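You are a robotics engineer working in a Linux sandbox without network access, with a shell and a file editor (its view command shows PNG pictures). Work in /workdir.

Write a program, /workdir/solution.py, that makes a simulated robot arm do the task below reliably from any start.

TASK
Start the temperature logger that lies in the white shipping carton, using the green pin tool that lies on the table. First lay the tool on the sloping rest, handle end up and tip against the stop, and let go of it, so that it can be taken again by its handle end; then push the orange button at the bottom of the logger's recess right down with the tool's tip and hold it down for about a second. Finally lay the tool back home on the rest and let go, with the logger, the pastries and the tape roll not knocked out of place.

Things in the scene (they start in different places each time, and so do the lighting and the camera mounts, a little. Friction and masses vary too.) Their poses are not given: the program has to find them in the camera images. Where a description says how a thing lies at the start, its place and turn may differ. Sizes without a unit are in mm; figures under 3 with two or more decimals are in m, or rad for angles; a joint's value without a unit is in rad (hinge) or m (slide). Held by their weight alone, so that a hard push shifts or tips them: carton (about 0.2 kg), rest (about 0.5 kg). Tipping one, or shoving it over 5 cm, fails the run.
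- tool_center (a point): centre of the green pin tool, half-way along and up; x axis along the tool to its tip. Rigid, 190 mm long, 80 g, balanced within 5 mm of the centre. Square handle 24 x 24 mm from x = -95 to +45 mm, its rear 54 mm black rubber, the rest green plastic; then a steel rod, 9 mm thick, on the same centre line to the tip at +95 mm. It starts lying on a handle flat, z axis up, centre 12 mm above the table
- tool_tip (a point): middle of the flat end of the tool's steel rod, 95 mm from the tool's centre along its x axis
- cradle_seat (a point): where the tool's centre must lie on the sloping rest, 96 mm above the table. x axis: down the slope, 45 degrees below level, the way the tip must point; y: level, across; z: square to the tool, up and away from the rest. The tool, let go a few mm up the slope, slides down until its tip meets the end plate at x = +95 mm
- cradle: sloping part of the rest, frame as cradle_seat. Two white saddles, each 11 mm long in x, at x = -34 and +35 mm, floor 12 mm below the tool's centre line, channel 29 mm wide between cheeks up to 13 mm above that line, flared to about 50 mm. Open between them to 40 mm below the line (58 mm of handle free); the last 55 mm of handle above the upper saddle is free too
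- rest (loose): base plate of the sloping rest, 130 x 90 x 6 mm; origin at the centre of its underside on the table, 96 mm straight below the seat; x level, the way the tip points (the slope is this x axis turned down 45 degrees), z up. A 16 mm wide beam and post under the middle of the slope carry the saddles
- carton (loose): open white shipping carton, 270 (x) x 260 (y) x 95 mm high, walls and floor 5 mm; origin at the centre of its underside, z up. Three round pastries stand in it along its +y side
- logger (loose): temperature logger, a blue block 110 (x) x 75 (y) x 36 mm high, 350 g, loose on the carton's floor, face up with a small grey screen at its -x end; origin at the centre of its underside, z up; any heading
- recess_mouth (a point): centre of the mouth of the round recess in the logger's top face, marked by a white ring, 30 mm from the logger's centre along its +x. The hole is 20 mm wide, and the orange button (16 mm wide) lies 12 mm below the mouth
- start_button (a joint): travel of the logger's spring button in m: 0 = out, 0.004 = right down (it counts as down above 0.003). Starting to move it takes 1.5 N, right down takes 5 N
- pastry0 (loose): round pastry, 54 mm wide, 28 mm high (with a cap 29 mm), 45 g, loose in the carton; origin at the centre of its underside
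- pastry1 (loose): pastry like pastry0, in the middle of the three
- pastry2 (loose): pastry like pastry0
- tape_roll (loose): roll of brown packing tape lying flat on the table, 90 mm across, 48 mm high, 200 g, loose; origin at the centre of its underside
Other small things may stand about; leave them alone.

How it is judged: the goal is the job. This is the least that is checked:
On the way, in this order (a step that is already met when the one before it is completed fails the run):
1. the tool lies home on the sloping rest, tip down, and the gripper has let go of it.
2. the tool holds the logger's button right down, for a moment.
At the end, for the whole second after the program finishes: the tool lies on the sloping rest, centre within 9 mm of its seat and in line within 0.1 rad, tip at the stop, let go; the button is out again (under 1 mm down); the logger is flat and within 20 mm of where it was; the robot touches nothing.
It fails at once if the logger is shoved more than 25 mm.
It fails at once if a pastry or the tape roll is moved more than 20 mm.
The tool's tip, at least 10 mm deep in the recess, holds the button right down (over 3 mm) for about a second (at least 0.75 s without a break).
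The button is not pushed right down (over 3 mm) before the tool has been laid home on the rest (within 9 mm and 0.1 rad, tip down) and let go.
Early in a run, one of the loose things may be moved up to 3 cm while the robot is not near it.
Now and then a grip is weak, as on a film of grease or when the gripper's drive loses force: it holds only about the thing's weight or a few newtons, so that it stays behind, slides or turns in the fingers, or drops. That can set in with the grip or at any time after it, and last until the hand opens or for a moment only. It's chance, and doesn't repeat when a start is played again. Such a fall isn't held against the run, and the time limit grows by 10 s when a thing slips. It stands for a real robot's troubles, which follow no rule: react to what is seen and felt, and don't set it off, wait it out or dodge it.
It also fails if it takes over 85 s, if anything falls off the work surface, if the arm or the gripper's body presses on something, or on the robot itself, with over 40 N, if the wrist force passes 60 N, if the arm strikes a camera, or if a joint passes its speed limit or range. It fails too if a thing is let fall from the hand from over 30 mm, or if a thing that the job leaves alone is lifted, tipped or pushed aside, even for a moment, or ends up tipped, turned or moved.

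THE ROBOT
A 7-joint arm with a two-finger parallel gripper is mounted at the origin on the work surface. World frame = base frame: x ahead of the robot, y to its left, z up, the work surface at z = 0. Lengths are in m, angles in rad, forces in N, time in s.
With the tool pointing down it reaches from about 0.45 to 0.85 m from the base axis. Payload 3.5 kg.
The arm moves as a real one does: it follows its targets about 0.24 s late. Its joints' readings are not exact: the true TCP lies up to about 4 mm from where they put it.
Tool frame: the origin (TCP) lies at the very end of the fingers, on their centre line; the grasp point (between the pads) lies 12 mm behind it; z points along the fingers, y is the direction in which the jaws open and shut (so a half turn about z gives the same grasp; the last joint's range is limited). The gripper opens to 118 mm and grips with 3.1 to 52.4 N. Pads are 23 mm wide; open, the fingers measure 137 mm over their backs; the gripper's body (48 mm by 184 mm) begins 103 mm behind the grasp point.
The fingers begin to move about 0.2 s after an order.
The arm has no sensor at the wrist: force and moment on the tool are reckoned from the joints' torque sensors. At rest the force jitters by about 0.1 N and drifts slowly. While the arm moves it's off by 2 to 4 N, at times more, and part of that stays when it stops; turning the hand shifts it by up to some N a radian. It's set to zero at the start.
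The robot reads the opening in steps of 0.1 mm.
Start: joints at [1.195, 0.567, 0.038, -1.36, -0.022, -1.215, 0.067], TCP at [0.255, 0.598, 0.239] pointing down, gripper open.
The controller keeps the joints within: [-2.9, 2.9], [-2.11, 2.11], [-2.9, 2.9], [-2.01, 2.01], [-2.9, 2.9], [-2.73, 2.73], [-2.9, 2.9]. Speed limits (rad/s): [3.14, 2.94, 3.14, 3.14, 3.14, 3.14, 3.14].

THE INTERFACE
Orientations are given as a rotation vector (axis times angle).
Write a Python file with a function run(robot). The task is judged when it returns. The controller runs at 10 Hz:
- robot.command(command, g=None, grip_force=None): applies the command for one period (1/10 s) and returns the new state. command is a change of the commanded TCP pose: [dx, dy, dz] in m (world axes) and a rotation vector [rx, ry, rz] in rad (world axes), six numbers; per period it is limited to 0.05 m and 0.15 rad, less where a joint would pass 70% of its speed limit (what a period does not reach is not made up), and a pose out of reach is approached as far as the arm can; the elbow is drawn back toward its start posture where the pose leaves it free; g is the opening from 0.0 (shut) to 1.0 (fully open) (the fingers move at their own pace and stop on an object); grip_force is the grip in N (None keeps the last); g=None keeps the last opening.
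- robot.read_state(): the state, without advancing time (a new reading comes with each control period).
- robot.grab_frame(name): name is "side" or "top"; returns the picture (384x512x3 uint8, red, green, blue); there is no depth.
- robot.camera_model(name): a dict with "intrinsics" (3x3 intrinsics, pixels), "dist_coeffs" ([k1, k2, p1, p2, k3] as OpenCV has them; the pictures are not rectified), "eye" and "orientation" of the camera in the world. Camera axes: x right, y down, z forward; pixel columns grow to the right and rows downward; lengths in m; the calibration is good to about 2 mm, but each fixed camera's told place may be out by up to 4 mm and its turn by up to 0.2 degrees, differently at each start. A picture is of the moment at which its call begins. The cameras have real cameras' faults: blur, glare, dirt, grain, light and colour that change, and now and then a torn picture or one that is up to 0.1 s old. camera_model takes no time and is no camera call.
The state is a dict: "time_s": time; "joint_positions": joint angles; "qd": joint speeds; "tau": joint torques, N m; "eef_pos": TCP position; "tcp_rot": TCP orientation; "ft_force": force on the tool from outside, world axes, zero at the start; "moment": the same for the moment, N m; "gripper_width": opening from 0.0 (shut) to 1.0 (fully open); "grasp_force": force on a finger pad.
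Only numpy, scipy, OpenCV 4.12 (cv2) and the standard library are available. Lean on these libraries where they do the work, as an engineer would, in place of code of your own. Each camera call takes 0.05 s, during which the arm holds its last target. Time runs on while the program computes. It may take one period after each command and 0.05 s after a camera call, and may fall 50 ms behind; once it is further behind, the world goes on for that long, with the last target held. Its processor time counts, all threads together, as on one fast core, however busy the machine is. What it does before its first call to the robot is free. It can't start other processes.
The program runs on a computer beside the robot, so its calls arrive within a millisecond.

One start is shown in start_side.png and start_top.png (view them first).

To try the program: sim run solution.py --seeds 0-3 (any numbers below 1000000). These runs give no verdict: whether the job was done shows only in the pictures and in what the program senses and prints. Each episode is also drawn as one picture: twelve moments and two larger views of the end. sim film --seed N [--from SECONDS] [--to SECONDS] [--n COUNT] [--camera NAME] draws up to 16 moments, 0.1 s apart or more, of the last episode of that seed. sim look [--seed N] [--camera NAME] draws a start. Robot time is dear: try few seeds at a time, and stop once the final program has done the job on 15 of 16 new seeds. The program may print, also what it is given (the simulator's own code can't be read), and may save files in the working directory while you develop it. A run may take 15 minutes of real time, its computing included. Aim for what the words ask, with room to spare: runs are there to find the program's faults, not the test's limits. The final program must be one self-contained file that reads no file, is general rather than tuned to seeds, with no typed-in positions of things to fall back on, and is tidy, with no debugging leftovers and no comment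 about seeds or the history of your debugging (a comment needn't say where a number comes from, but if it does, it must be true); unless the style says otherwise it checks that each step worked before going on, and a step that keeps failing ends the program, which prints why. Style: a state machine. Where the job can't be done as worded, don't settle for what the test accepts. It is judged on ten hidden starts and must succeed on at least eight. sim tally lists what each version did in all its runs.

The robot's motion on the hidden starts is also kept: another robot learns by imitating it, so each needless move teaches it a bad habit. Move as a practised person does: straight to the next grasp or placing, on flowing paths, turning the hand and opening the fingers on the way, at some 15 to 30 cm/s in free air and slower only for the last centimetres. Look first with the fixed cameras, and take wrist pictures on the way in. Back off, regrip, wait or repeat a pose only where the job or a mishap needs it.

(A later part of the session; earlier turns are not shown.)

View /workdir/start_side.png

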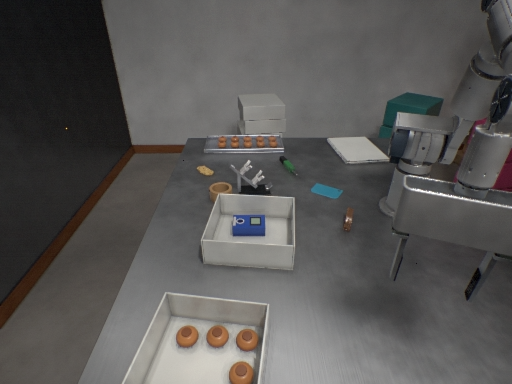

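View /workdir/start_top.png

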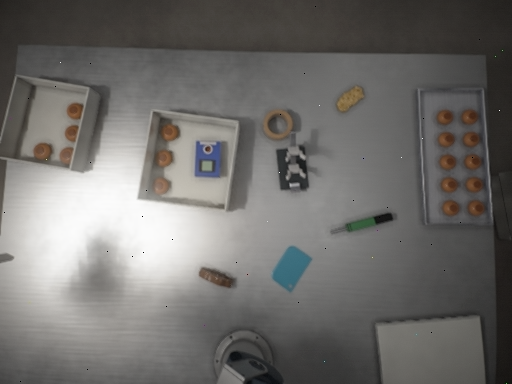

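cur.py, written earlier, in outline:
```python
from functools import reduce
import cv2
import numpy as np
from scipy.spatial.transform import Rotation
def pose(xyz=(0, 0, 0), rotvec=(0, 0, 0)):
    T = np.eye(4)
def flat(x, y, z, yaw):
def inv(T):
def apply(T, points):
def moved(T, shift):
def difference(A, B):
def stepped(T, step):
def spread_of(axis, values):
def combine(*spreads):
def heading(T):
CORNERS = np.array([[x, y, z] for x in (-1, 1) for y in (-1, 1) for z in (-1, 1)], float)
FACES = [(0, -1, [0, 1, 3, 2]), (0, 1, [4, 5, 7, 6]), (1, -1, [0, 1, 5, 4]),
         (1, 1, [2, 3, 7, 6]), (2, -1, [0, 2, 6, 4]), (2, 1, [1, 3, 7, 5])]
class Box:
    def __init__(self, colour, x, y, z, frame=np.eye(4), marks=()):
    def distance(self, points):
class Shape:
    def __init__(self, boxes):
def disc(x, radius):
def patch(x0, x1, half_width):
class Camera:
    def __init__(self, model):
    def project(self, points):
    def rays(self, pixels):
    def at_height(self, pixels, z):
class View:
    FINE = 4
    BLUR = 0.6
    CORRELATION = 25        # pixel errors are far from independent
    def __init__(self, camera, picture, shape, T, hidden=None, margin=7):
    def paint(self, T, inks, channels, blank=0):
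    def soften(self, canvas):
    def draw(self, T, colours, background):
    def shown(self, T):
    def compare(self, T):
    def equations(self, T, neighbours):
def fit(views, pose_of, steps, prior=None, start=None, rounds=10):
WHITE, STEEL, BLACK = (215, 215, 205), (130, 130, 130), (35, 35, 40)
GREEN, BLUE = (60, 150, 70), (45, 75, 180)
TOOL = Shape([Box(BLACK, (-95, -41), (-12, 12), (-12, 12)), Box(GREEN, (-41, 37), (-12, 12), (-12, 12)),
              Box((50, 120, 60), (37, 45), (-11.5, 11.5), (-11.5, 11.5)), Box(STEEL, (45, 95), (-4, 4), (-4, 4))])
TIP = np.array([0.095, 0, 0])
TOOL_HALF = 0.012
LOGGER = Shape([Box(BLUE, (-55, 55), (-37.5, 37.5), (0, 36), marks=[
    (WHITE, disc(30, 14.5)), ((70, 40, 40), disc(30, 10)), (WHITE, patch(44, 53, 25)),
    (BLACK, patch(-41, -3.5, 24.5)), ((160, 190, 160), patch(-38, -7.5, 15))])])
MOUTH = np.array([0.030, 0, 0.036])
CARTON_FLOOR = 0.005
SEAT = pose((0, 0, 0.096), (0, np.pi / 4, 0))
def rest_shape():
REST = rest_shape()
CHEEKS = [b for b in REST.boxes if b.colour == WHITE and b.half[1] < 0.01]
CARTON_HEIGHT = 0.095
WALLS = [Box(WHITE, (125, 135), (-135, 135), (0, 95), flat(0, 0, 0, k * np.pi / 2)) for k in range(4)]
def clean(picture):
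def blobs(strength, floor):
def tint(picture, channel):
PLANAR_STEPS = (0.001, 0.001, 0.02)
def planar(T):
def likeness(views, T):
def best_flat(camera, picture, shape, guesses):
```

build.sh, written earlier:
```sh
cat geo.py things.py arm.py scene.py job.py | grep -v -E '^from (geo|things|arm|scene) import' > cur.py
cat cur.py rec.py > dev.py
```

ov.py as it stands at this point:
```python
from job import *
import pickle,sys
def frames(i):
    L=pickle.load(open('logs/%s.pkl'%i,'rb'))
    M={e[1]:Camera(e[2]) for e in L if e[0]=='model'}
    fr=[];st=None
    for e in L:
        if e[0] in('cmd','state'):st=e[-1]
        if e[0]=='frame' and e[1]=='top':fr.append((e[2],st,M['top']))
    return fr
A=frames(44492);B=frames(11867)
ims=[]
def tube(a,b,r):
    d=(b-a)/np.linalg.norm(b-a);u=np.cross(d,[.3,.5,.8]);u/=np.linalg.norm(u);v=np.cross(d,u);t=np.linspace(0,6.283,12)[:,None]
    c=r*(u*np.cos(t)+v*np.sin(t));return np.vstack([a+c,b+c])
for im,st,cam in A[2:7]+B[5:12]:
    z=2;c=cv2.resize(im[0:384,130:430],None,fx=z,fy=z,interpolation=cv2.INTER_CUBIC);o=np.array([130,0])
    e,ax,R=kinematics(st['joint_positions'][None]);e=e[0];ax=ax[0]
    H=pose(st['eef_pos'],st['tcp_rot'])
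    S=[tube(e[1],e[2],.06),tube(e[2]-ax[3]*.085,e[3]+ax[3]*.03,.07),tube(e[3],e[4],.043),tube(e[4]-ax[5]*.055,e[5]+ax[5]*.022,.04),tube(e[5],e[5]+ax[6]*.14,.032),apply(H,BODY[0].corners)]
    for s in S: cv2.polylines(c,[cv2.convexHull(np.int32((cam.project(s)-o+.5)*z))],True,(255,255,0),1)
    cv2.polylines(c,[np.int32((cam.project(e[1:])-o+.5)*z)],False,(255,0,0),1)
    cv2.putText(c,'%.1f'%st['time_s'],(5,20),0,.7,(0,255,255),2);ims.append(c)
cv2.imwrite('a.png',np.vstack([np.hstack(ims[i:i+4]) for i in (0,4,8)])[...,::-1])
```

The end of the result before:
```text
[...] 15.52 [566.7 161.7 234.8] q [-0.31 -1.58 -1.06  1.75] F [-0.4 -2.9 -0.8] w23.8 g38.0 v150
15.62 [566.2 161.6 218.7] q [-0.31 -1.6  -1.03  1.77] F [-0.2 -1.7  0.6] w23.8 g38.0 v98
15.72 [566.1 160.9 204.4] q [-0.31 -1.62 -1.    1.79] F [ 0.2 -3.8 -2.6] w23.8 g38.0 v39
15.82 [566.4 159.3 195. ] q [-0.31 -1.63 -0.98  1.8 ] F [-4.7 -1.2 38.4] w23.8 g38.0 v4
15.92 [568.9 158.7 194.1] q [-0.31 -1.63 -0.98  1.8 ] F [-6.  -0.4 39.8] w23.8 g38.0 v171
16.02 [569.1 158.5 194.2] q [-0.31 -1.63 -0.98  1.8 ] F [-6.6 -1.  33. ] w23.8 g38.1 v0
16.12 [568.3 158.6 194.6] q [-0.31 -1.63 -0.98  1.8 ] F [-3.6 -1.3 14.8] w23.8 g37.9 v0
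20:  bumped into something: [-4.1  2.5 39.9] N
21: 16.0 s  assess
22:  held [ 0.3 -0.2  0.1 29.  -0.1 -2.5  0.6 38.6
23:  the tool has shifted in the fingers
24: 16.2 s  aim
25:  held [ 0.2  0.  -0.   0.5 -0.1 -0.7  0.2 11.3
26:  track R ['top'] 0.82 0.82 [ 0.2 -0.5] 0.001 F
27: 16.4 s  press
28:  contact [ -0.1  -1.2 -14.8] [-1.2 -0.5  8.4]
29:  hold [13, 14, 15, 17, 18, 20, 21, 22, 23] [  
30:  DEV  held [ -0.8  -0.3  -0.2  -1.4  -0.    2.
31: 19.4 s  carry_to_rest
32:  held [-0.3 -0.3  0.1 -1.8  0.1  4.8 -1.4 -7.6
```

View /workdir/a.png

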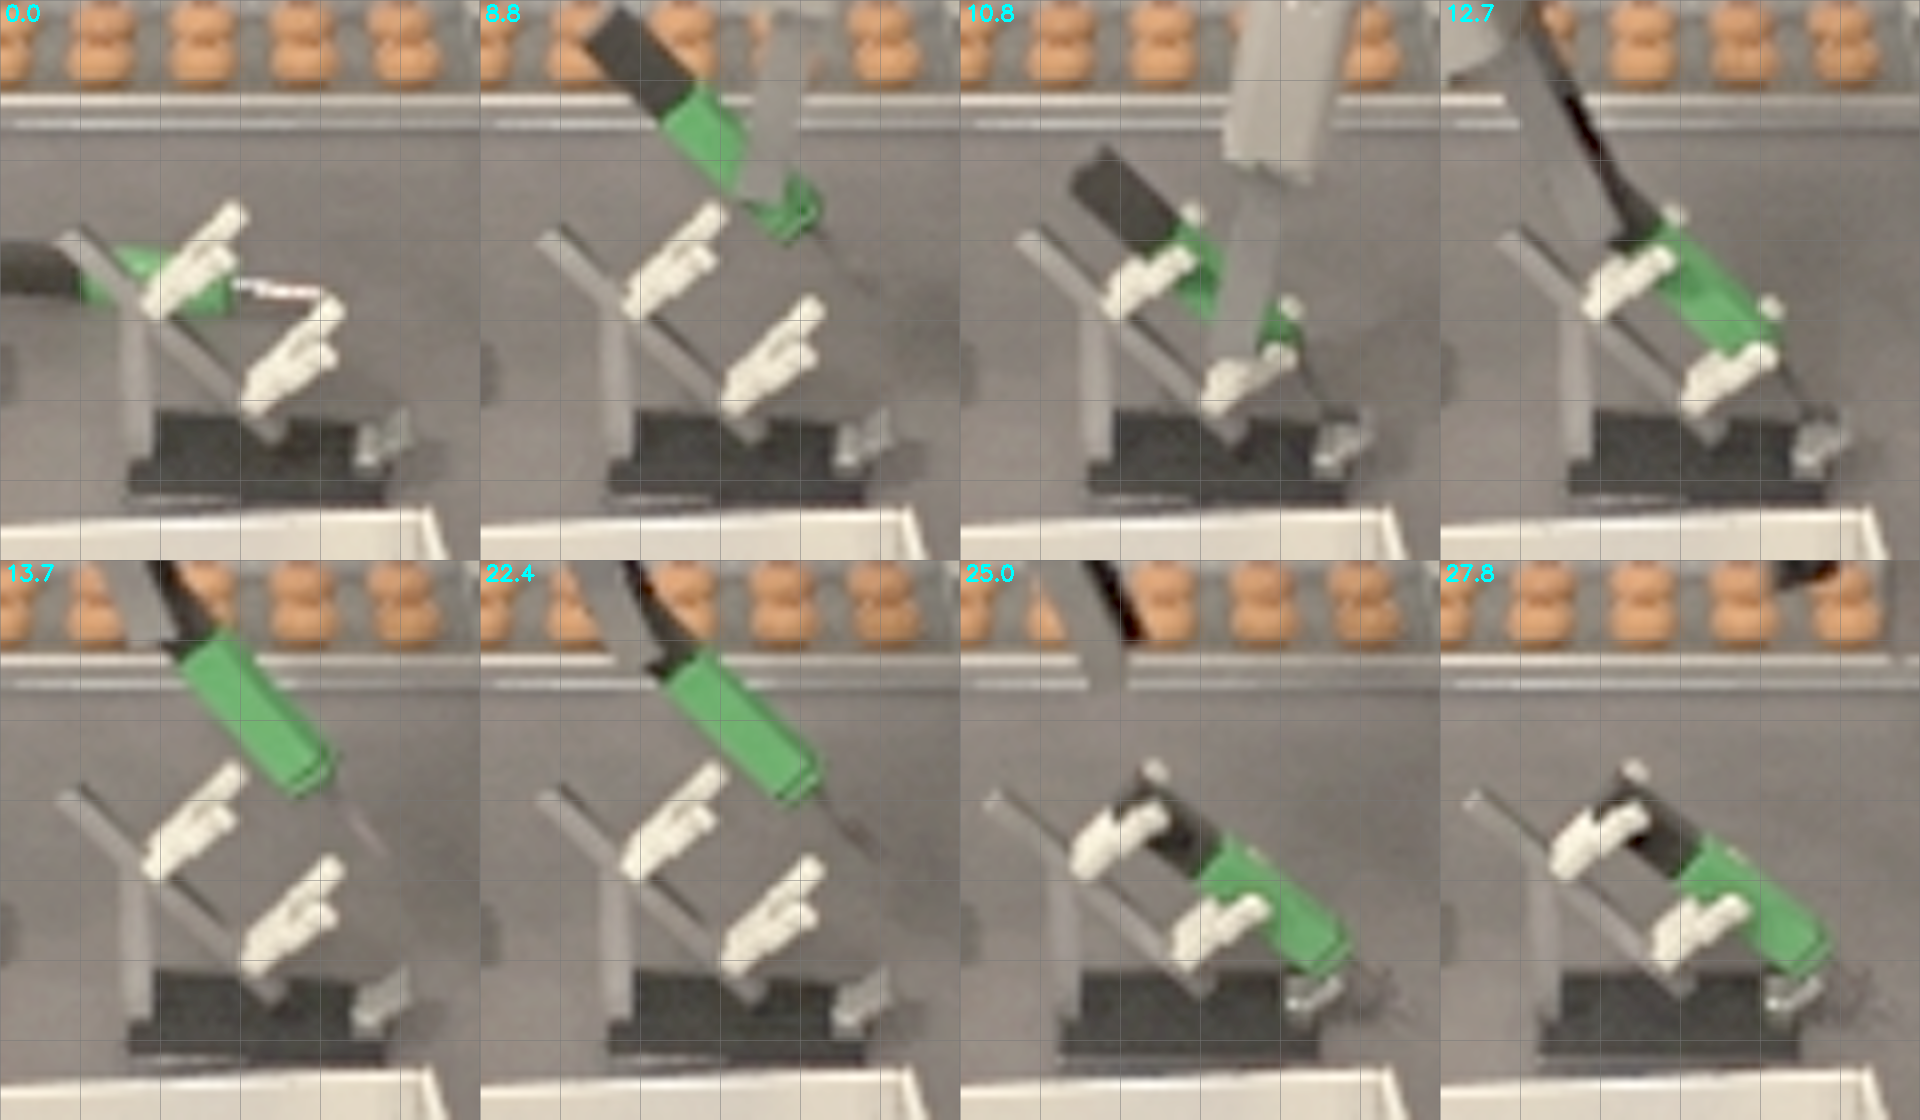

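```bash
cd /workdir; cat > ov.py <<'E'
from cur import *
import pickle,sys
def frames(i,ts):
    L=pickle.load(open('logs/%s.pkl'%i,'rb'))
    M={e[1]:Camera(e[2]) for e in L if e[0]=='model'}
    fr=[];st=None
    for e in L:
        if e[0] in('cmd','state'):st=e[-1]
        if e[0]=='frame' and e[1]=='top' and ts and st['time_s']>=ts[0]:fr.append((e[2],st,M['top']));ts.pop(0)
    return fr
ims=[]
for im,st,cam in frames(15106,[10,12,13.8,17.2])+frames(65431,[8.7,12.2,22.4])+frames(88097,[8.7,11.8,22])+frames(44492,[8.7,22.2]):
    H=pose(st['eef_pos'],st['tcp_rot']);z=3;o=np.clip(cam.project(H[:3,3]).astype(int)-80,0,(350,220))
    c=cv2.resize(im[o[1]:o[1]+160,o[0]:o[0]+160],None,fx=z,fy=z,interpolation=cv2.INTER_CUBIC)
    S=arm_solids(st['joint_positions'])+[apply(H,BODY[0].corners)]
    for s,col in zip(S,[(255,255,255),(255,0,255),(255,255,0),(255,128,0),(255,0,0),(0,255,255),(0,0,255)]): cv2.polylines(c,[cv2.convexHull(np.int32((cam.project(s)-o+.5)*z))],True,col,1)
    cv2.putText(c,'%.1f'%st['time_s'],(5,20),0,.7,(0,255,255),2);ims.append(c)
cv2.imwrite('a.png',np.vstack([np.hstack(ims[i:i+4]) for i in (0,4,8)])[...,::-1])
E
python3 ov.py
```

View /workdir/a.png

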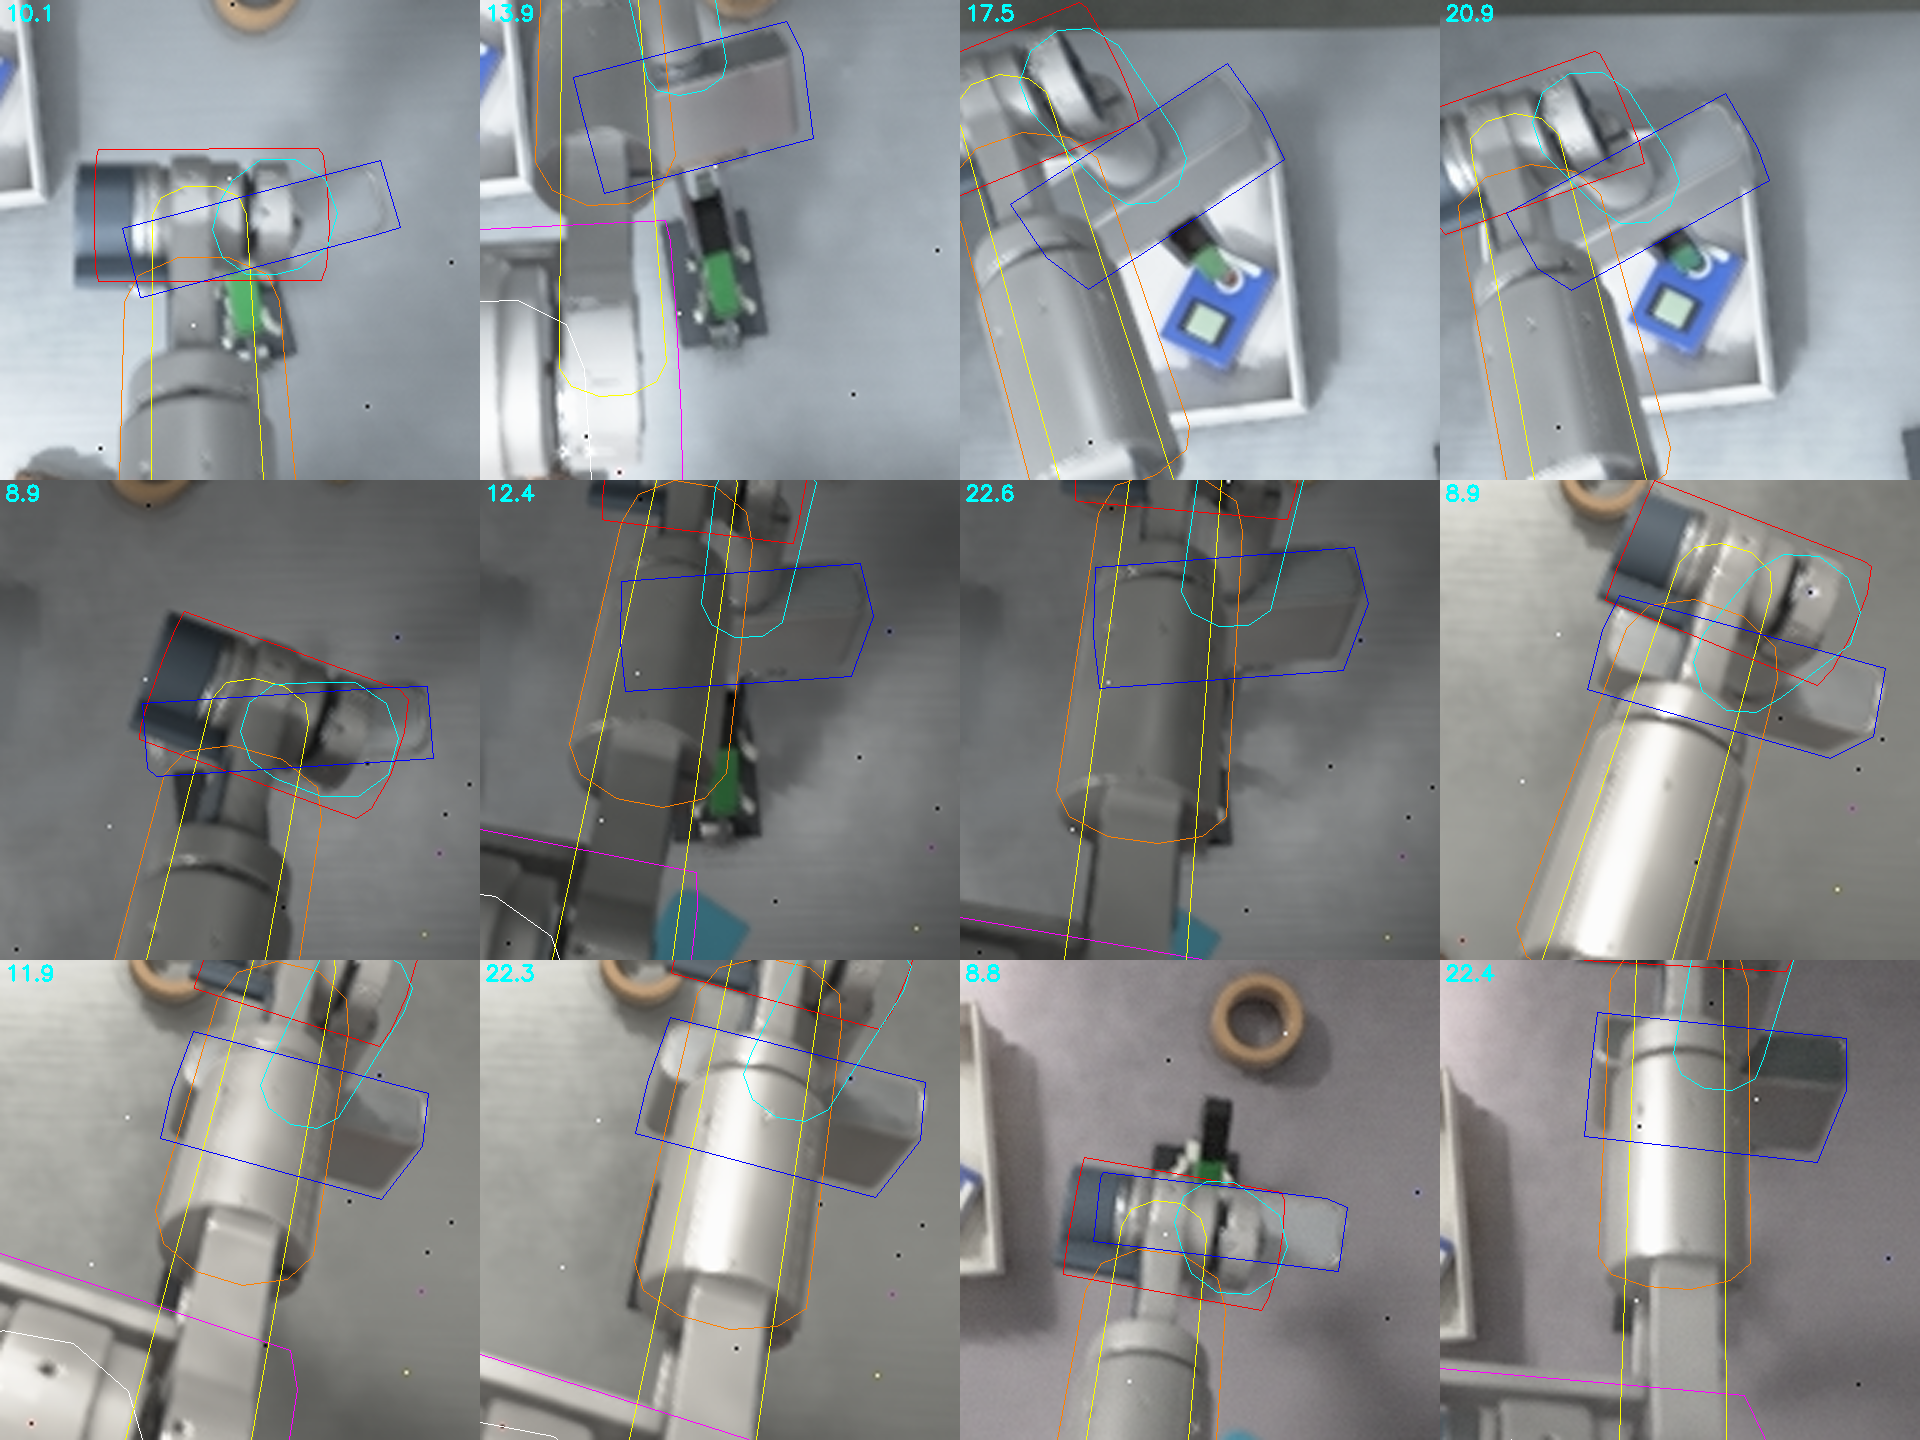

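```bash
cd /workdir && ls && wc -l geo.py things.py arm.py scene.py job.py && cat build.sh && cat geo.py things.py
```

```bash
cd /workdir && cat arm.py scene.py
```

```bash
cd /workdir && cat job.py; cat rec.py replay.py show.py; sim tally
```

```text
a.png
aimchk.py
arm.py
b.png
bodychk.py
build.sh
calib.py
calib2.py
conv.py
cur.py
data
dev.py
ed.py
geo.py
job.py
kin.pkl
kin.py
lib0.py
logs
ori.py
ov.py
p.out
pics
poses.pkl
probe.py
probe2.py
probe3.py
prof.py
rec.py
replay.py
scene.py
show.py
start_side.png
start_top.png
t1.py
t2.py
things.py
trk.py
v.py
z.py
  262 geo.py
  203 things.py
  252 arm.py
  277 scene.py
  454 job.py
 1448 total
cat geo.py things.py arm.py scene.py job.py | grep -v -E '^from (geo|things|arm|scene) import' > cur.py
cat cur.py rec.py > dev.py
from functools import reduce

import cv2
import numpy as np
from scipy.spatial.transform import Rotation

cv2.setNumThreads(1)

# ---------------------------------------------------------------- poses

def pose(xyz=(0, 0, 0), rotvec=(0, 0, 0)):
    T = np.eye(4)
    T[:3, :3] = cv2.Rodrigues(np.array(rotvec, float))[0]
    T[:3, 3] = xyz
    return T


def flat(x, y, z, yaw):
    return pose((x, y, z), (0, 0, yaw))


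def inv(T):
    out = np.eye(4)
    out[:3, :3] = T[:3, :3].T
    out[:3, 3] = -T[:3, :3].T @ T[:3, 3]
    return out


def apply(T, points):
    return np.asarray(points) @ T[:3, :3].T + T[:3, 3]


def moved(T, shift):
    out = T.copy()
    out[:3, 3] += shift
    return out


def difference(A, B):
    """Shift and rotation vector, in world axes, that take pose B to pose A."""
    return np.r_[A[:3, 3] - B[:3, 3], Rotation.from_matrix(A[:3, :3] @ B[:3, :3].T).as_rotvec()]


def stepped(T, step):
    """The inverse of difference()."""
    out = moved(T, step[:3])
    out[:3, :3] = cv2.Rodrigues(np.array(step[3:], float))[0] @ T[:3, :3]
    return out


def spread_of(axis, values):
    """Poses (n, 4, 4) that shift along axis 0, 1 or 2, or turn about axis 3, 4 or 5, by each of the values."""
    return np.array([pose(*(np.eye(6)[axis] * v).reshape(2, 3)) for v in values])


def combine(*spreads):
    """Every product of one pose from each of the stacks."""
    return reduce(lambda a, b: (a[:, None] @ b).reshape(-1, 4, 4), spreads)


def heading(T):
    return np.arctan2(T[1, 0], T[0, 0])


# ---------------------------------------------------------------- shapes

CORNERS = np.array([[x, y, z] for x in (-1, 1) for y in (-1, 1) for z in (-1, 1)], float)
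FACES = [(0, -1, [0, 1, 3, 2]), (0, 1, [4, 5, 7, 6]), (1, -1, [0, 1, 5, 4]),
         (1, 1, [2, 3, 7, 6]), (2, -1, [0, 2, 6, 4]), (2, 1, [1, 3, 7, 5])]


class Box:
    """A box given by its x, y and z ranges in mm, with flat marks (colour, outline) on its top."""

    def __init__(self, colour, x, y, z, frame=np.eye(4), marks=()):
        ranges = np.array([x, y, z], float) / 1000
        self.colour, self.frame, self.marks = colour, frame, marks
        self.pose = frame @ pose(ranges.mean(1))
        self.half = np.abs(ranges[:, 1] - ranges[:, 0]) / 2
        self.corners = apply(self.pose, CORNERS * self.half)

    def distance(self, points):
        d = np.abs(apply(inv(self.pose), points)) - self.half
        return np.linalg.norm(np.maximum(d, 0), axis=-1) + np.minimum(d.max(-1), 0)


class Shape:
    """Boxes that can be drawn. Faces of one colour that look the same way share a shade."""

    def __init__(self, boxes):
        self.boxes = boxes
        self.centres = np.array([b.pose[:3, 3] for b in boxes])
        shades, points, self.spans, normals, self.shade, self.owner = {}, [], [], [], [], []
        for i, b in enumerate(boxes):
            faces = [(b.colour, b.corners[ids], sign * b.pose[:3, axis]) for axis, sign, ids in FACES]
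            top = b.corners[:, 2].max()
            faces += [(c, np.c_[np.array(o) / 1000, np.full(len(o), top)], b.pose[:3, 2]) for c, o in b.marks]
            for colour, outline, normal in faces:
                self.spans.append((len(points), len(points) + len(outline)))
                points += list(outline)
                normals.append(normal)
                self.shade.append(shades.setdefault((colour, tuple(np.round(normal, 1) + 0)), len(shades)))
                self.owner.append(i)
        self.points, self.normals = np.array(points), np.array(normals)
        self.anchors = self.points[[a for a, _ in self.spans]]
        self.colours = np.array([c for c, _ in shades], np.float32)
        self.kin = (self.colours[:, None] == self.colours[None]).all(-1).astype(np.float32)


def disc(x, radius):
    a = np.linspace(0, 2 * np.pi, 16, endpoint=False)
    return np.c_[x + radius * np.cos(a), radius * np.sin(a)]


def patch(x0, x1, half_width):
    return [(x0, -half_width), (x1, -half_width), (x1, half_width), (x0, half_width)]


class Camera:
    def __init__(self, model):
        self.K = np.array(model["intrinsics"], float)
        self.dist = np.array(model["dist_coeffs"], float)
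        self.pose = pose(model["eye"], model["orientation"])
        self.eye = self.pose[:3, 3]
        self.shift = np.zeros(2)

    def project(self, points):
        p = (np.asarray(points) - self.eye) @ self.pose[:3, :3]
        x, y = p[..., 0] / p[..., 2], p[..., 1] / p[..., 2]
        k1, k2, p1, p2, k3 = self.dist
        r2 = np.minimum(x * x + y * y, 1.1)
        radial = 1 + r2 * (k1 + r2 * (k2 + r2 * k3))
        u = x * radial + 2 * p1 * x * y + p2 * (r2 + 2 * x * x)
        v = y * radial + 2 * p2 * x * y + p1 * (r2 + 2 * y * y)
        return np.stack([u * self.K[0, 0], v * self.K[1, 1]], -1) + self.K[:2, 2] + self.shift

    def rays(self, pixels):
        uv = (np.array(pixels, float) - self.shift).reshape(-1, 1, 2)
        xy = cv2.undistortPoints(uv, self.K, self.dist)[:, 0]
        return np.c_[xy, np.ones(len(xy))] @ self.pose[:3, :3].T

    def at_height(self, pixels, z):
        rays = self.rays(pixels)
        return self.eye + rays * (z - self.eye[2]) / rays[:, 2:]


class View:
    """One shape in one picture: draws the shape and compares it with the pixels around it."""
    FINE = 4
    BLUR = 0.6
    CORRELATION = 25        # pixel errors are far from independent

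    def __init__(self, camera, picture, shape, T, hidden=None, margin=7):
        self.camera, self.shape = camera, shape
        uv = camera.project(apply(T, shape.points))
        limit = np.array(picture.shape[1::-1])
        self.low = np.clip(uv.min(0) - margin, 0, limit - 8).astype(int)
        high = np.clip(uv.max(0) + margin + 1, self.low + 8, limit).astype(int)
        self.size = tuple(int(n) for n in high - self.low)
        self.window = np.s_[self.low[1]:high[1], self.low[0]:high[0]]
        self.pixels = picture[self.window].astype(np.float32)
        self.clear = np.ones(self.pixels.shape[:2], np.float32)
        if hidden is not None:
            self.clear[hidden[self.window] > 0] = 0

    def paint(self, T, inks, channels, blank=0):
        s = self.shape
        eye = apply(inv(T), self.camera.eye)
        uv = (self.camera.project(apply(T, s.points)) - self.low + 0.5) * self.FINE - 0.5
        uv = np.round(uv * 16).astype(np.int32)
        facing = np.flatnonzero(((eye - s.anchors) * s.normals).sum(1) > 0)
        depth = np.linalg.norm(s.centres - eye, axis=1)[s.owner]
        canvas = np.full((self.size[1] * self.FINE, self.size[0] * self.FINE, channels), blank, np.uint8)
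        for f in facing[np.argsort(-depth[facing], kind="stable")]:
            cv2.fillConvexPoly(canvas, uv[slice(*s.spans[f])], inks[s.shade[f]], cv2.LINE_8, 4)
        return canvas

    def soften(self, canvas):
        small = cv2.resize(canvas, self.size, interpolation=cv2.INTER_AREA).astype(np.float32)
        return cv2.GaussianBlur(small, (5, 5), self.BLUR)

    def draw(self, T, colours, background):
        inks = [(*c, 255) for c in np.clip(colours, 0, 255).tolist()]
        rgba = self.soften(self.paint(T, inks, 4))
        return rgba[..., :3] + (1 - rgba[..., 3:] / 255) * background

    def shown(self, T):
        """Share of the shape that is not hidden."""
        cover = self.soften(self.paint(T, [255] * len(self.shape.colours), 1))
        return (cover * self.clear).sum() / max(cover.sum(), 1)

    def compare(self, T):
        """Fits the shades and the background to the picture with the shape at pose T."""
        s = self.shape
        labels = self.paint(T, list(range(1, len(s.colours) + 1)), 1)
        self.used = np.flatnonzero(np.bincount(labels.ravel()[::3], minlength=len(s.colours) + 1)[1:])
        cover = np.zeros(self.clear.shape + (len(s.colours),), np.float32)
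        for k in self.used.tolist():
            cover[..., k] = self.soften((labels == k + 1) * np.uint8(255)) / 255
        self.alpha = cover.sum(-1)
        near = cv2.dilate((self.alpha > 0.05).astype(np.uint8), np.ones((3, 3), np.uint8))
        outside = (self.alpha < 0.05) * self.clear
        total = np.dstack([self.pixels * outside[..., None], outside])
        total = cv2.GaussianBlur(total, (0, 0), 1.5) + 0.02 * cv2.blur(total, (21, 21))
        self.background = total[..., :3] / (total[..., 3:] + 1e-6)
        self.ids = np.flatnonzero(near * self.clear)
        self.seen = (self.alpha * self.clear).sum() / max(self.alpha.sum(), 1)
        A = cover.reshape(-1, len(s.colours))[self.ids]
        target = (self.pixels - (1 - self.alpha[..., None]) * self.background).reshape(-1, 3)[self.ids]
        tie = 0.3 * (np.eye(len(s.kin)) - s.kin / s.kin.sum(1)) + 0.01 * np.eye(len(s.kin))
        self.weight = np.ones(len(A))
        for _ in range(2):
            self.solver = np.linalg.inv(A.T * self.weight @ A + tie)
            self.colours = np.clip(self.solver @ (A.T * self.weight @ target + 0.01 * s.colours), 0, 255)
            residual = target - A @ self.colours
            # Shadows and grey clutter upset brightness more than hue, so the errors are whitened.
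            spread = residual.T * self.weight @ residual / (self.weight.sum() + 1) + 9 * np.eye(3)
            self.whiten = np.linalg.cholesky(np.linalg.inv(spread))
            self.residual = residual @ self.whiten
            self.weight = 1 / (1 + (self.residual ** 2).sum(1) / 6)
        self.cover = A
        # Correlation with the nominal colours, inside the outline: tells one thing from another.
        inner = self.alpha.ravel()[self.ids] > 0.7
        self.match = 0.0
        if inner.sum() > 8:
            self.match = np.corrcoef((A[inner] @ s.colours).ravel(), target[inner].ravel())[0, 1]

    def equations(self, T, neighbours):
        """Normal equations for the steps that lead from T to each of the neighbouring poses."""
        self.compare(T)
        here, *others = [self.draw(P, self.colours, self.background).reshape(-1, 3)[self.ids] @ self.whiten
                         for P in [T] + neighbours]
        J = np.stack([o - here for o in others], -1).reshape(len(here), 3 * len(others))
        J = J - self.cover @ (self.solver @ (self.cover.T * self.weight @ J))
        J = J.reshape(-1, len(others))
        w = np.repeat(self.weight, 3) / self.CORRELATION
        return J.T * w @ J, J.T * w @ self.residual.ravel()


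def fit(views, pose_of, steps, prior=None, start=None, rounds=10):
    """Gauss-Newton fit of x so that the shape at pose_of(x) matches the views. The guess is `start`
    (or zero) with covariance `prior`. Returns x and its covariance."""
    steps = np.array(steps, float)
    stiffness = np.diag(1e-3 / steps ** 2) if prior is None else np.linalg.inv(prior)
    start = np.zeros(len(steps)) if start is None else start
    x, last = start.copy(), np.zeros(len(steps))
    for k in range(rounds):
        probe = steps * (-1) ** k
        H, g = stiffness.copy(), stiffness @ (start - x)
        for view in views:
            h, b = view.equations(pose_of(x), [pose_of(x + d) for d in np.diag(probe)])
            H += h / np.outer(probe, probe)
            g += b / probe
        change = np.linalg.solve(H, g)
        # The shades are refitted at every round and hold the shape back, so a steady course is sped up.
        steady = change @ H @ last / np.sqrt((change @ H @ change) * (last @ H @ last) + 1e-12)
        size = np.abs(change / steps).max()
        x += change * (2.2 if steady > 0.6 else 1) / max(1, size / 3)
        last = change
        if size < 0.08:
            break
    return x, np.linalg.inv(H)
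from geo import *
# ---------------------------------------------------------------- the things

WHITE, STEEL, BLACK = (215, 215, 205), (130, 130, 130), (35, 35, 40)
GREEN, BLUE = (60, 150, 70), (45, 75, 180)

TOOL = Shape([Box(BLACK, (-95, -41), (-12, 12), (-12, 12)), Box(GREEN, (-41, 37), (-12, 12), (-12, 12)),
              Box((50, 120, 60), (37, 45), (-11.5, 11.5), (-11.5, 11.5)), Box(STEEL, (45, 95), (-4, 4), (-4, 4))])
TIP = np.array([0.095, 0, 0])
TOOL_HALF = 0.012

LOGGER = Shape([Box(BLUE, (-55, 55), (-37.5, 37.5), (0, 36), marks=[
    (WHITE, disc(30, 14.5)), ((70, 40, 40), disc(30, 10)), (WHITE, patch(44, 53, 25)),
    (BLACK, patch(-41, -3.5, 24.5)), ((160, 190, 160), patch(-38, -7.5, 15))])])
MOUTH = np.array([0.030, 0, 0.036])
CARTON_FLOOR = 0.005

SEAT = pose((0, 0, 0.096), (0, np.pi / 4, 0))


def rest_shape():
    boxes = [Box(BLACK, (-65, 65), (-45, 45), (0, 6)), Box(STEEL, (-65, -55), (-8, 8), (6, 88)),
             Box(STEEL, (-96, 58), (-8, 8), (-49, -40), SEAT), Box(STEEL, (95, 100), (-14, 14), (-20, 15), SEAT),
             Box(STEEL, (86, 95), (-14, 14), (-20, -12), SEAT)]
    for x in ((-39.5, -28.5), (29.5, 40.5)):
        boxes.append(Box(WHITE, x, (-14.5, 14.5), (-40, -12), SEAT))
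        for side in (-1, 1):
            flare = SEAT @ pose((0, side * 0.0145, 0.013), (-side * 0.6, 0, 0))
            boxes.append(Box(WHITE, x, (side * 14.5, side * 22), (-12, 13), SEAT))
            boxes.append(Box(WHITE, x, (0, side * 7), (0, 16), flare))
    shape = Shape(boxes)
    shape.centres[:3, 2] = -0.3, -0.1, 0.0      # plate, post and beam are painted first
    return shape


REST = rest_shape()
CHEEKS = [b for b in REST.boxes if b.colour == WHITE and b.half[1] < 0.01]

# The carton is so nearly square that it is taken as a square with walls thick enough for either heading.
CARTON_HEIGHT = 0.095
WALLS = [Box(WHITE, (125, 135), (-135, 135), (0, 95), flat(0, 0, 0, k * np.pi / 2)) for k in range(4)]


def clean(picture):
    """Removes stuck pixels."""
    ring = np.ones((3, 3), np.uint8)
    ring[1, 1] = 0
    stuck = cv2.max(cv2.subtract(picture, cv2.dilate(picture, ring)), cv2.subtract(cv2.erode(picture, ring), picture))
    return np.where(stuck > 40, cv2.medianBlur(picture, 3), picture)


def blobs(strength, floor):
    """Pixel lists of the patches where a colour stands out, the most vivid first."""
    count, labels, stats, _ = cv2.connectedComponentsWithStats((strength > floor).astype(np.uint8))
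    found = []
    for k in 1 + np.flatnonzero(stats[1:, 4] >= 12):
        x, y, w, h = stats[k, :4]
        values = strength[y:y + h, x:x + w] * (labels[y:y + h, x:x + w] == k)
        rows, cols = np.nonzero(values > max(floor, 0.5 * values.max()))
        found.append((values.max(), np.c_[cols + x, rows + y]))
    return [pixels for _, pixels in sorted(found, key=lambda f: -f[0])]


def tint(picture, channel):
    """How far one colour channel exceeds the other two, relative to the brightness."""
    planes = list(cv2.split(cv2.GaussianBlur(picture, (3, 3), 0.8).astype(np.float32)))
    main = planes.pop(channel)
    return (main - np.maximum(*planes)) / (main + 30)


PLANAR_STEPS = (0.001, 0.001, 0.02)


def planar(T):
    return lambda x: T @ flat(x[0], x[1], 0, x[2])


def likeness(views, T):
    """How well the shape at pose T explains the views, weighted by how much of it each one shows."""
    for view in views:
        view.compare(T)
    return sum(v.match * v.seen for v in views) / max(sum(v.seen for v in views), 0.25)


def best_flat(camera, picture, shape, guesses):
    """Fits the likeliest of the guesses, sliding and turning it on its level. None if none is convincing."""
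    if not guesses:
        return None
    T, view = max(((T, View(camera, picture, shape, T)) for T in guesses), key=lambda g: likeness(g[1:], g[0]))
    x, _ = fit([view], planar(T), PLANAR_STEPS)
    return planar(T)(x) if view.match > 0.5 else None


def colour_guesses(camera, picture, channel, top, z, lengths):
    """Poses, both ways round, of the oblong patches of a colour whose length is in the range."""
    guesses = []
    for pixels in blobs(tint(picture, channel), 0.08)[:6]:
        points = camera.at_height(pixels, top)[:, :2].astype(np.float32)
        centre, (a, b), angle = cv2.minAreaRect(points * 1000)
        if lengths[0] < max(a, b) < lengths[1]:
            yaw = np.radians(angle + 90 * (b > a))
            guesses += [flat(centre[0] / 1000, centre[1] / 1000, z, yaw + turn) for turn in (0, np.pi)]
    return guesses[:4]


def logger_guesses(camera, picture):
    return colour_guesses(camera, picture, channel=2, top=0.035, z=CARTON_FLOOR, lengths=(90, 135))


def find_logger(camera, picture):
    return best_flat(camera, picture, LOGGER, logger_guesses(camera, picture))


def find_tool(camera, picture):
    guesses = colour_guesses(camera, picture, channel=1, top=0.02, z=TOOL_HALF, lengths=(65, 105))
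    return best_flat(camera, picture, TOOL, guesses)


def slide(camera, grey, shape, T, reach, hidden=None):
    """Slides a drawing of the shape over the picture, up to `reach` pixels each way.
    Returns the best correlation and the pose, moved on its level, that gives it."""
    view = View(camera, grey, shape, T, margin=3)
    drawing = view.soften(view.paint(T, shape.colours.mean(1).tolist(), 1, blank=120))
    (x, y), (w, h) = view.low, view.size
    x0, y0 = max(x - reach, 0), max(y - reach, 0)
    window = np.s_[y0:y + h + reach, x0:x + w + reach]
    area = grey[window]
    if hidden is not None and not hidden[window].all():
        area = np.where(hidden[window], np.median(area[hidden[window] == 0]), area)
    _, score, _, (u, v) = cv2.minMaxLoc(cv2.matchTemplate(area, drawing, cv2.TM_CCOEFF_NORMED))
    middle = apply(T, shape.points.mean(0))
    spot = camera.project(middle) + (u + x0 - x, v + y0 - y)
    return score, moved(T, camera.at_height(spot, middle[2])[0] - middle)


def find_rest(camera, picture):
    grey = picture.mean(-1, dtype=np.float32)

    def best(starts, reach, count):
        scored = [slide(camera, grey, REST, T, reach) for T in starts]
        return [T for _, T in sorted(scored, key=lambda s: -s[0])[:count]]

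    grid = [flat(x, y, 0, yaw) for x in (0.45, 0.65) for y in np.arange(-0.4, 0.5, 0.2)
            for yaw in np.arange(0, 2 * np.pi, np.pi / 8)]
    closer = [T @ flat(0, 0, 0, turn) for T in best(grid, 38, 6) for turn in (-0.15, 0, 0.15)]
    return best_flat(camera, picture, REST, best(closer, 13, 3))


def find_carton(camera, picture, logger):
    """Finds the rim as a square of edges around the logger, in a view from straight above."""
    cell, half = 0.004, 68
    grid = np.mgrid[-half:half + 1, -half:half + 1].T * cell + logger[:2, 3]
    uv = camera.project(np.dstack([grid, np.full(grid.shape[:2], CARTON_HEIGHT)])).astype(np.float32)
    grey = cv2.remap(cv2.GaussianBlur(picture.mean(-1, dtype=np.float32), (0, 0), 0.8), uv, None, cv2.INTER_LINEAR)
    edges = np.sqrt(np.minimum(np.hypot(cv2.Sobel(grey, -1, 1, 0), cv2.Sobel(grey, -1, 0, 1)), 120))
    found = []
    for yaw in np.radians(np.arange(-45, 45, 2.5)):
        rim = np.zeros((97, 97), np.float32)
        corners = apply(flat(48, 48, 0, yaw), CORNERS[[0, 2, 6, 4]] * 0.132 / cell)[:, :2]
        cv2.polylines(rim, [np.int32(corners * 16)], True, 1.0, 1, cv2.LINE_8, 4)
        _, score, _, spot = cv2.minMaxLoc(cv2.matchTemplate(edges, rim / rim.sum(), cv2.TM_CCORR))
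        found.append((score, *((np.array(spot) + 48 - half) * cell + logger[:2, 3]), yaw))
    _, x, y, yaw = max(found)
    return flat(x, y, 0, yaw)


class Greens:
    """The green pixels about a place, for a quick comparison with many poses of the tool at once."""
    LINE = np.array([[x, 0, 0] for x in np.linspace(-0.035, 0.034, 8)])

    def __init__(self, cameras, pictures, masks, place, reach):
        self.sights = []
        for name, picture in pictures.items():
            camera = cameras[name]
            scale = camera.K[0, 0] / ((place - camera.eye) @ camera.pose[:3, 2])
            low, high = (np.clip(camera.project(place) + side * reach * scale, 0, (511, 383)).astype(int) for side in (-1, 1))
            window = np.s_[low[1]:high[1] + 1, low[0]:high[0] + 1]
            green = tint(picture[window], 1) * (masks[name][window] == 0)
            pixels = np.argwhere(green > max(0.12, 0.5 * green.max()))[:, ::-1] + low
            stride = len(pixels) // 60 + 1
            clear = cv2.blur(np.float32(masks[name] == 0), (5, 5))
            self.sights.append((camera, pixels[::stride], stride, clear, 0.0135 * scale))

    def overlap(self, poses):
        """For tool poses (n, 4, 4): the overlap, 0 to 1, of the green seen and the green expected,
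        and how many pixels these two come to."""
        common, total = np.zeros((2, len(poses)))
        line = self.LINE @ poses[:, :3, :3].transpose(0, 2, 1) + poses[:, None, :3, 3]
        for camera, pixels, stride, clear, radius in self.sights:
            uv = camera.project(line).astype(np.float32)
            start, axis = uv[:, :1], uv[:, -1:] - uv[:, :1]
            length = np.linalg.norm(axis, axis=2)
            offset = pixels.astype(np.float32) - start
            share = np.clip((offset * axis).sum(2) / (length ** 2 + 1e-6), 0, 1)
            distance = np.linalg.norm(offset - share[..., None] * axis, axis=2)
            u, v = np.clip(np.round(uv), 0, (511, 383)).astype(int).transpose(2, 0, 1)
            expected = clear[v, u].mean(1) * radius * (2 * length[:, 0] + np.pi * radius)
            common += np.minimum(np.clip(radius + 0.6 - distance, 0, 1).sum(1) * stride, expected)
            total += expected + len(pixels) * stride
        return 2 * common / (total + 4), total

    def score(self, T):
        return self.overlap(T[None])[0][0]
```

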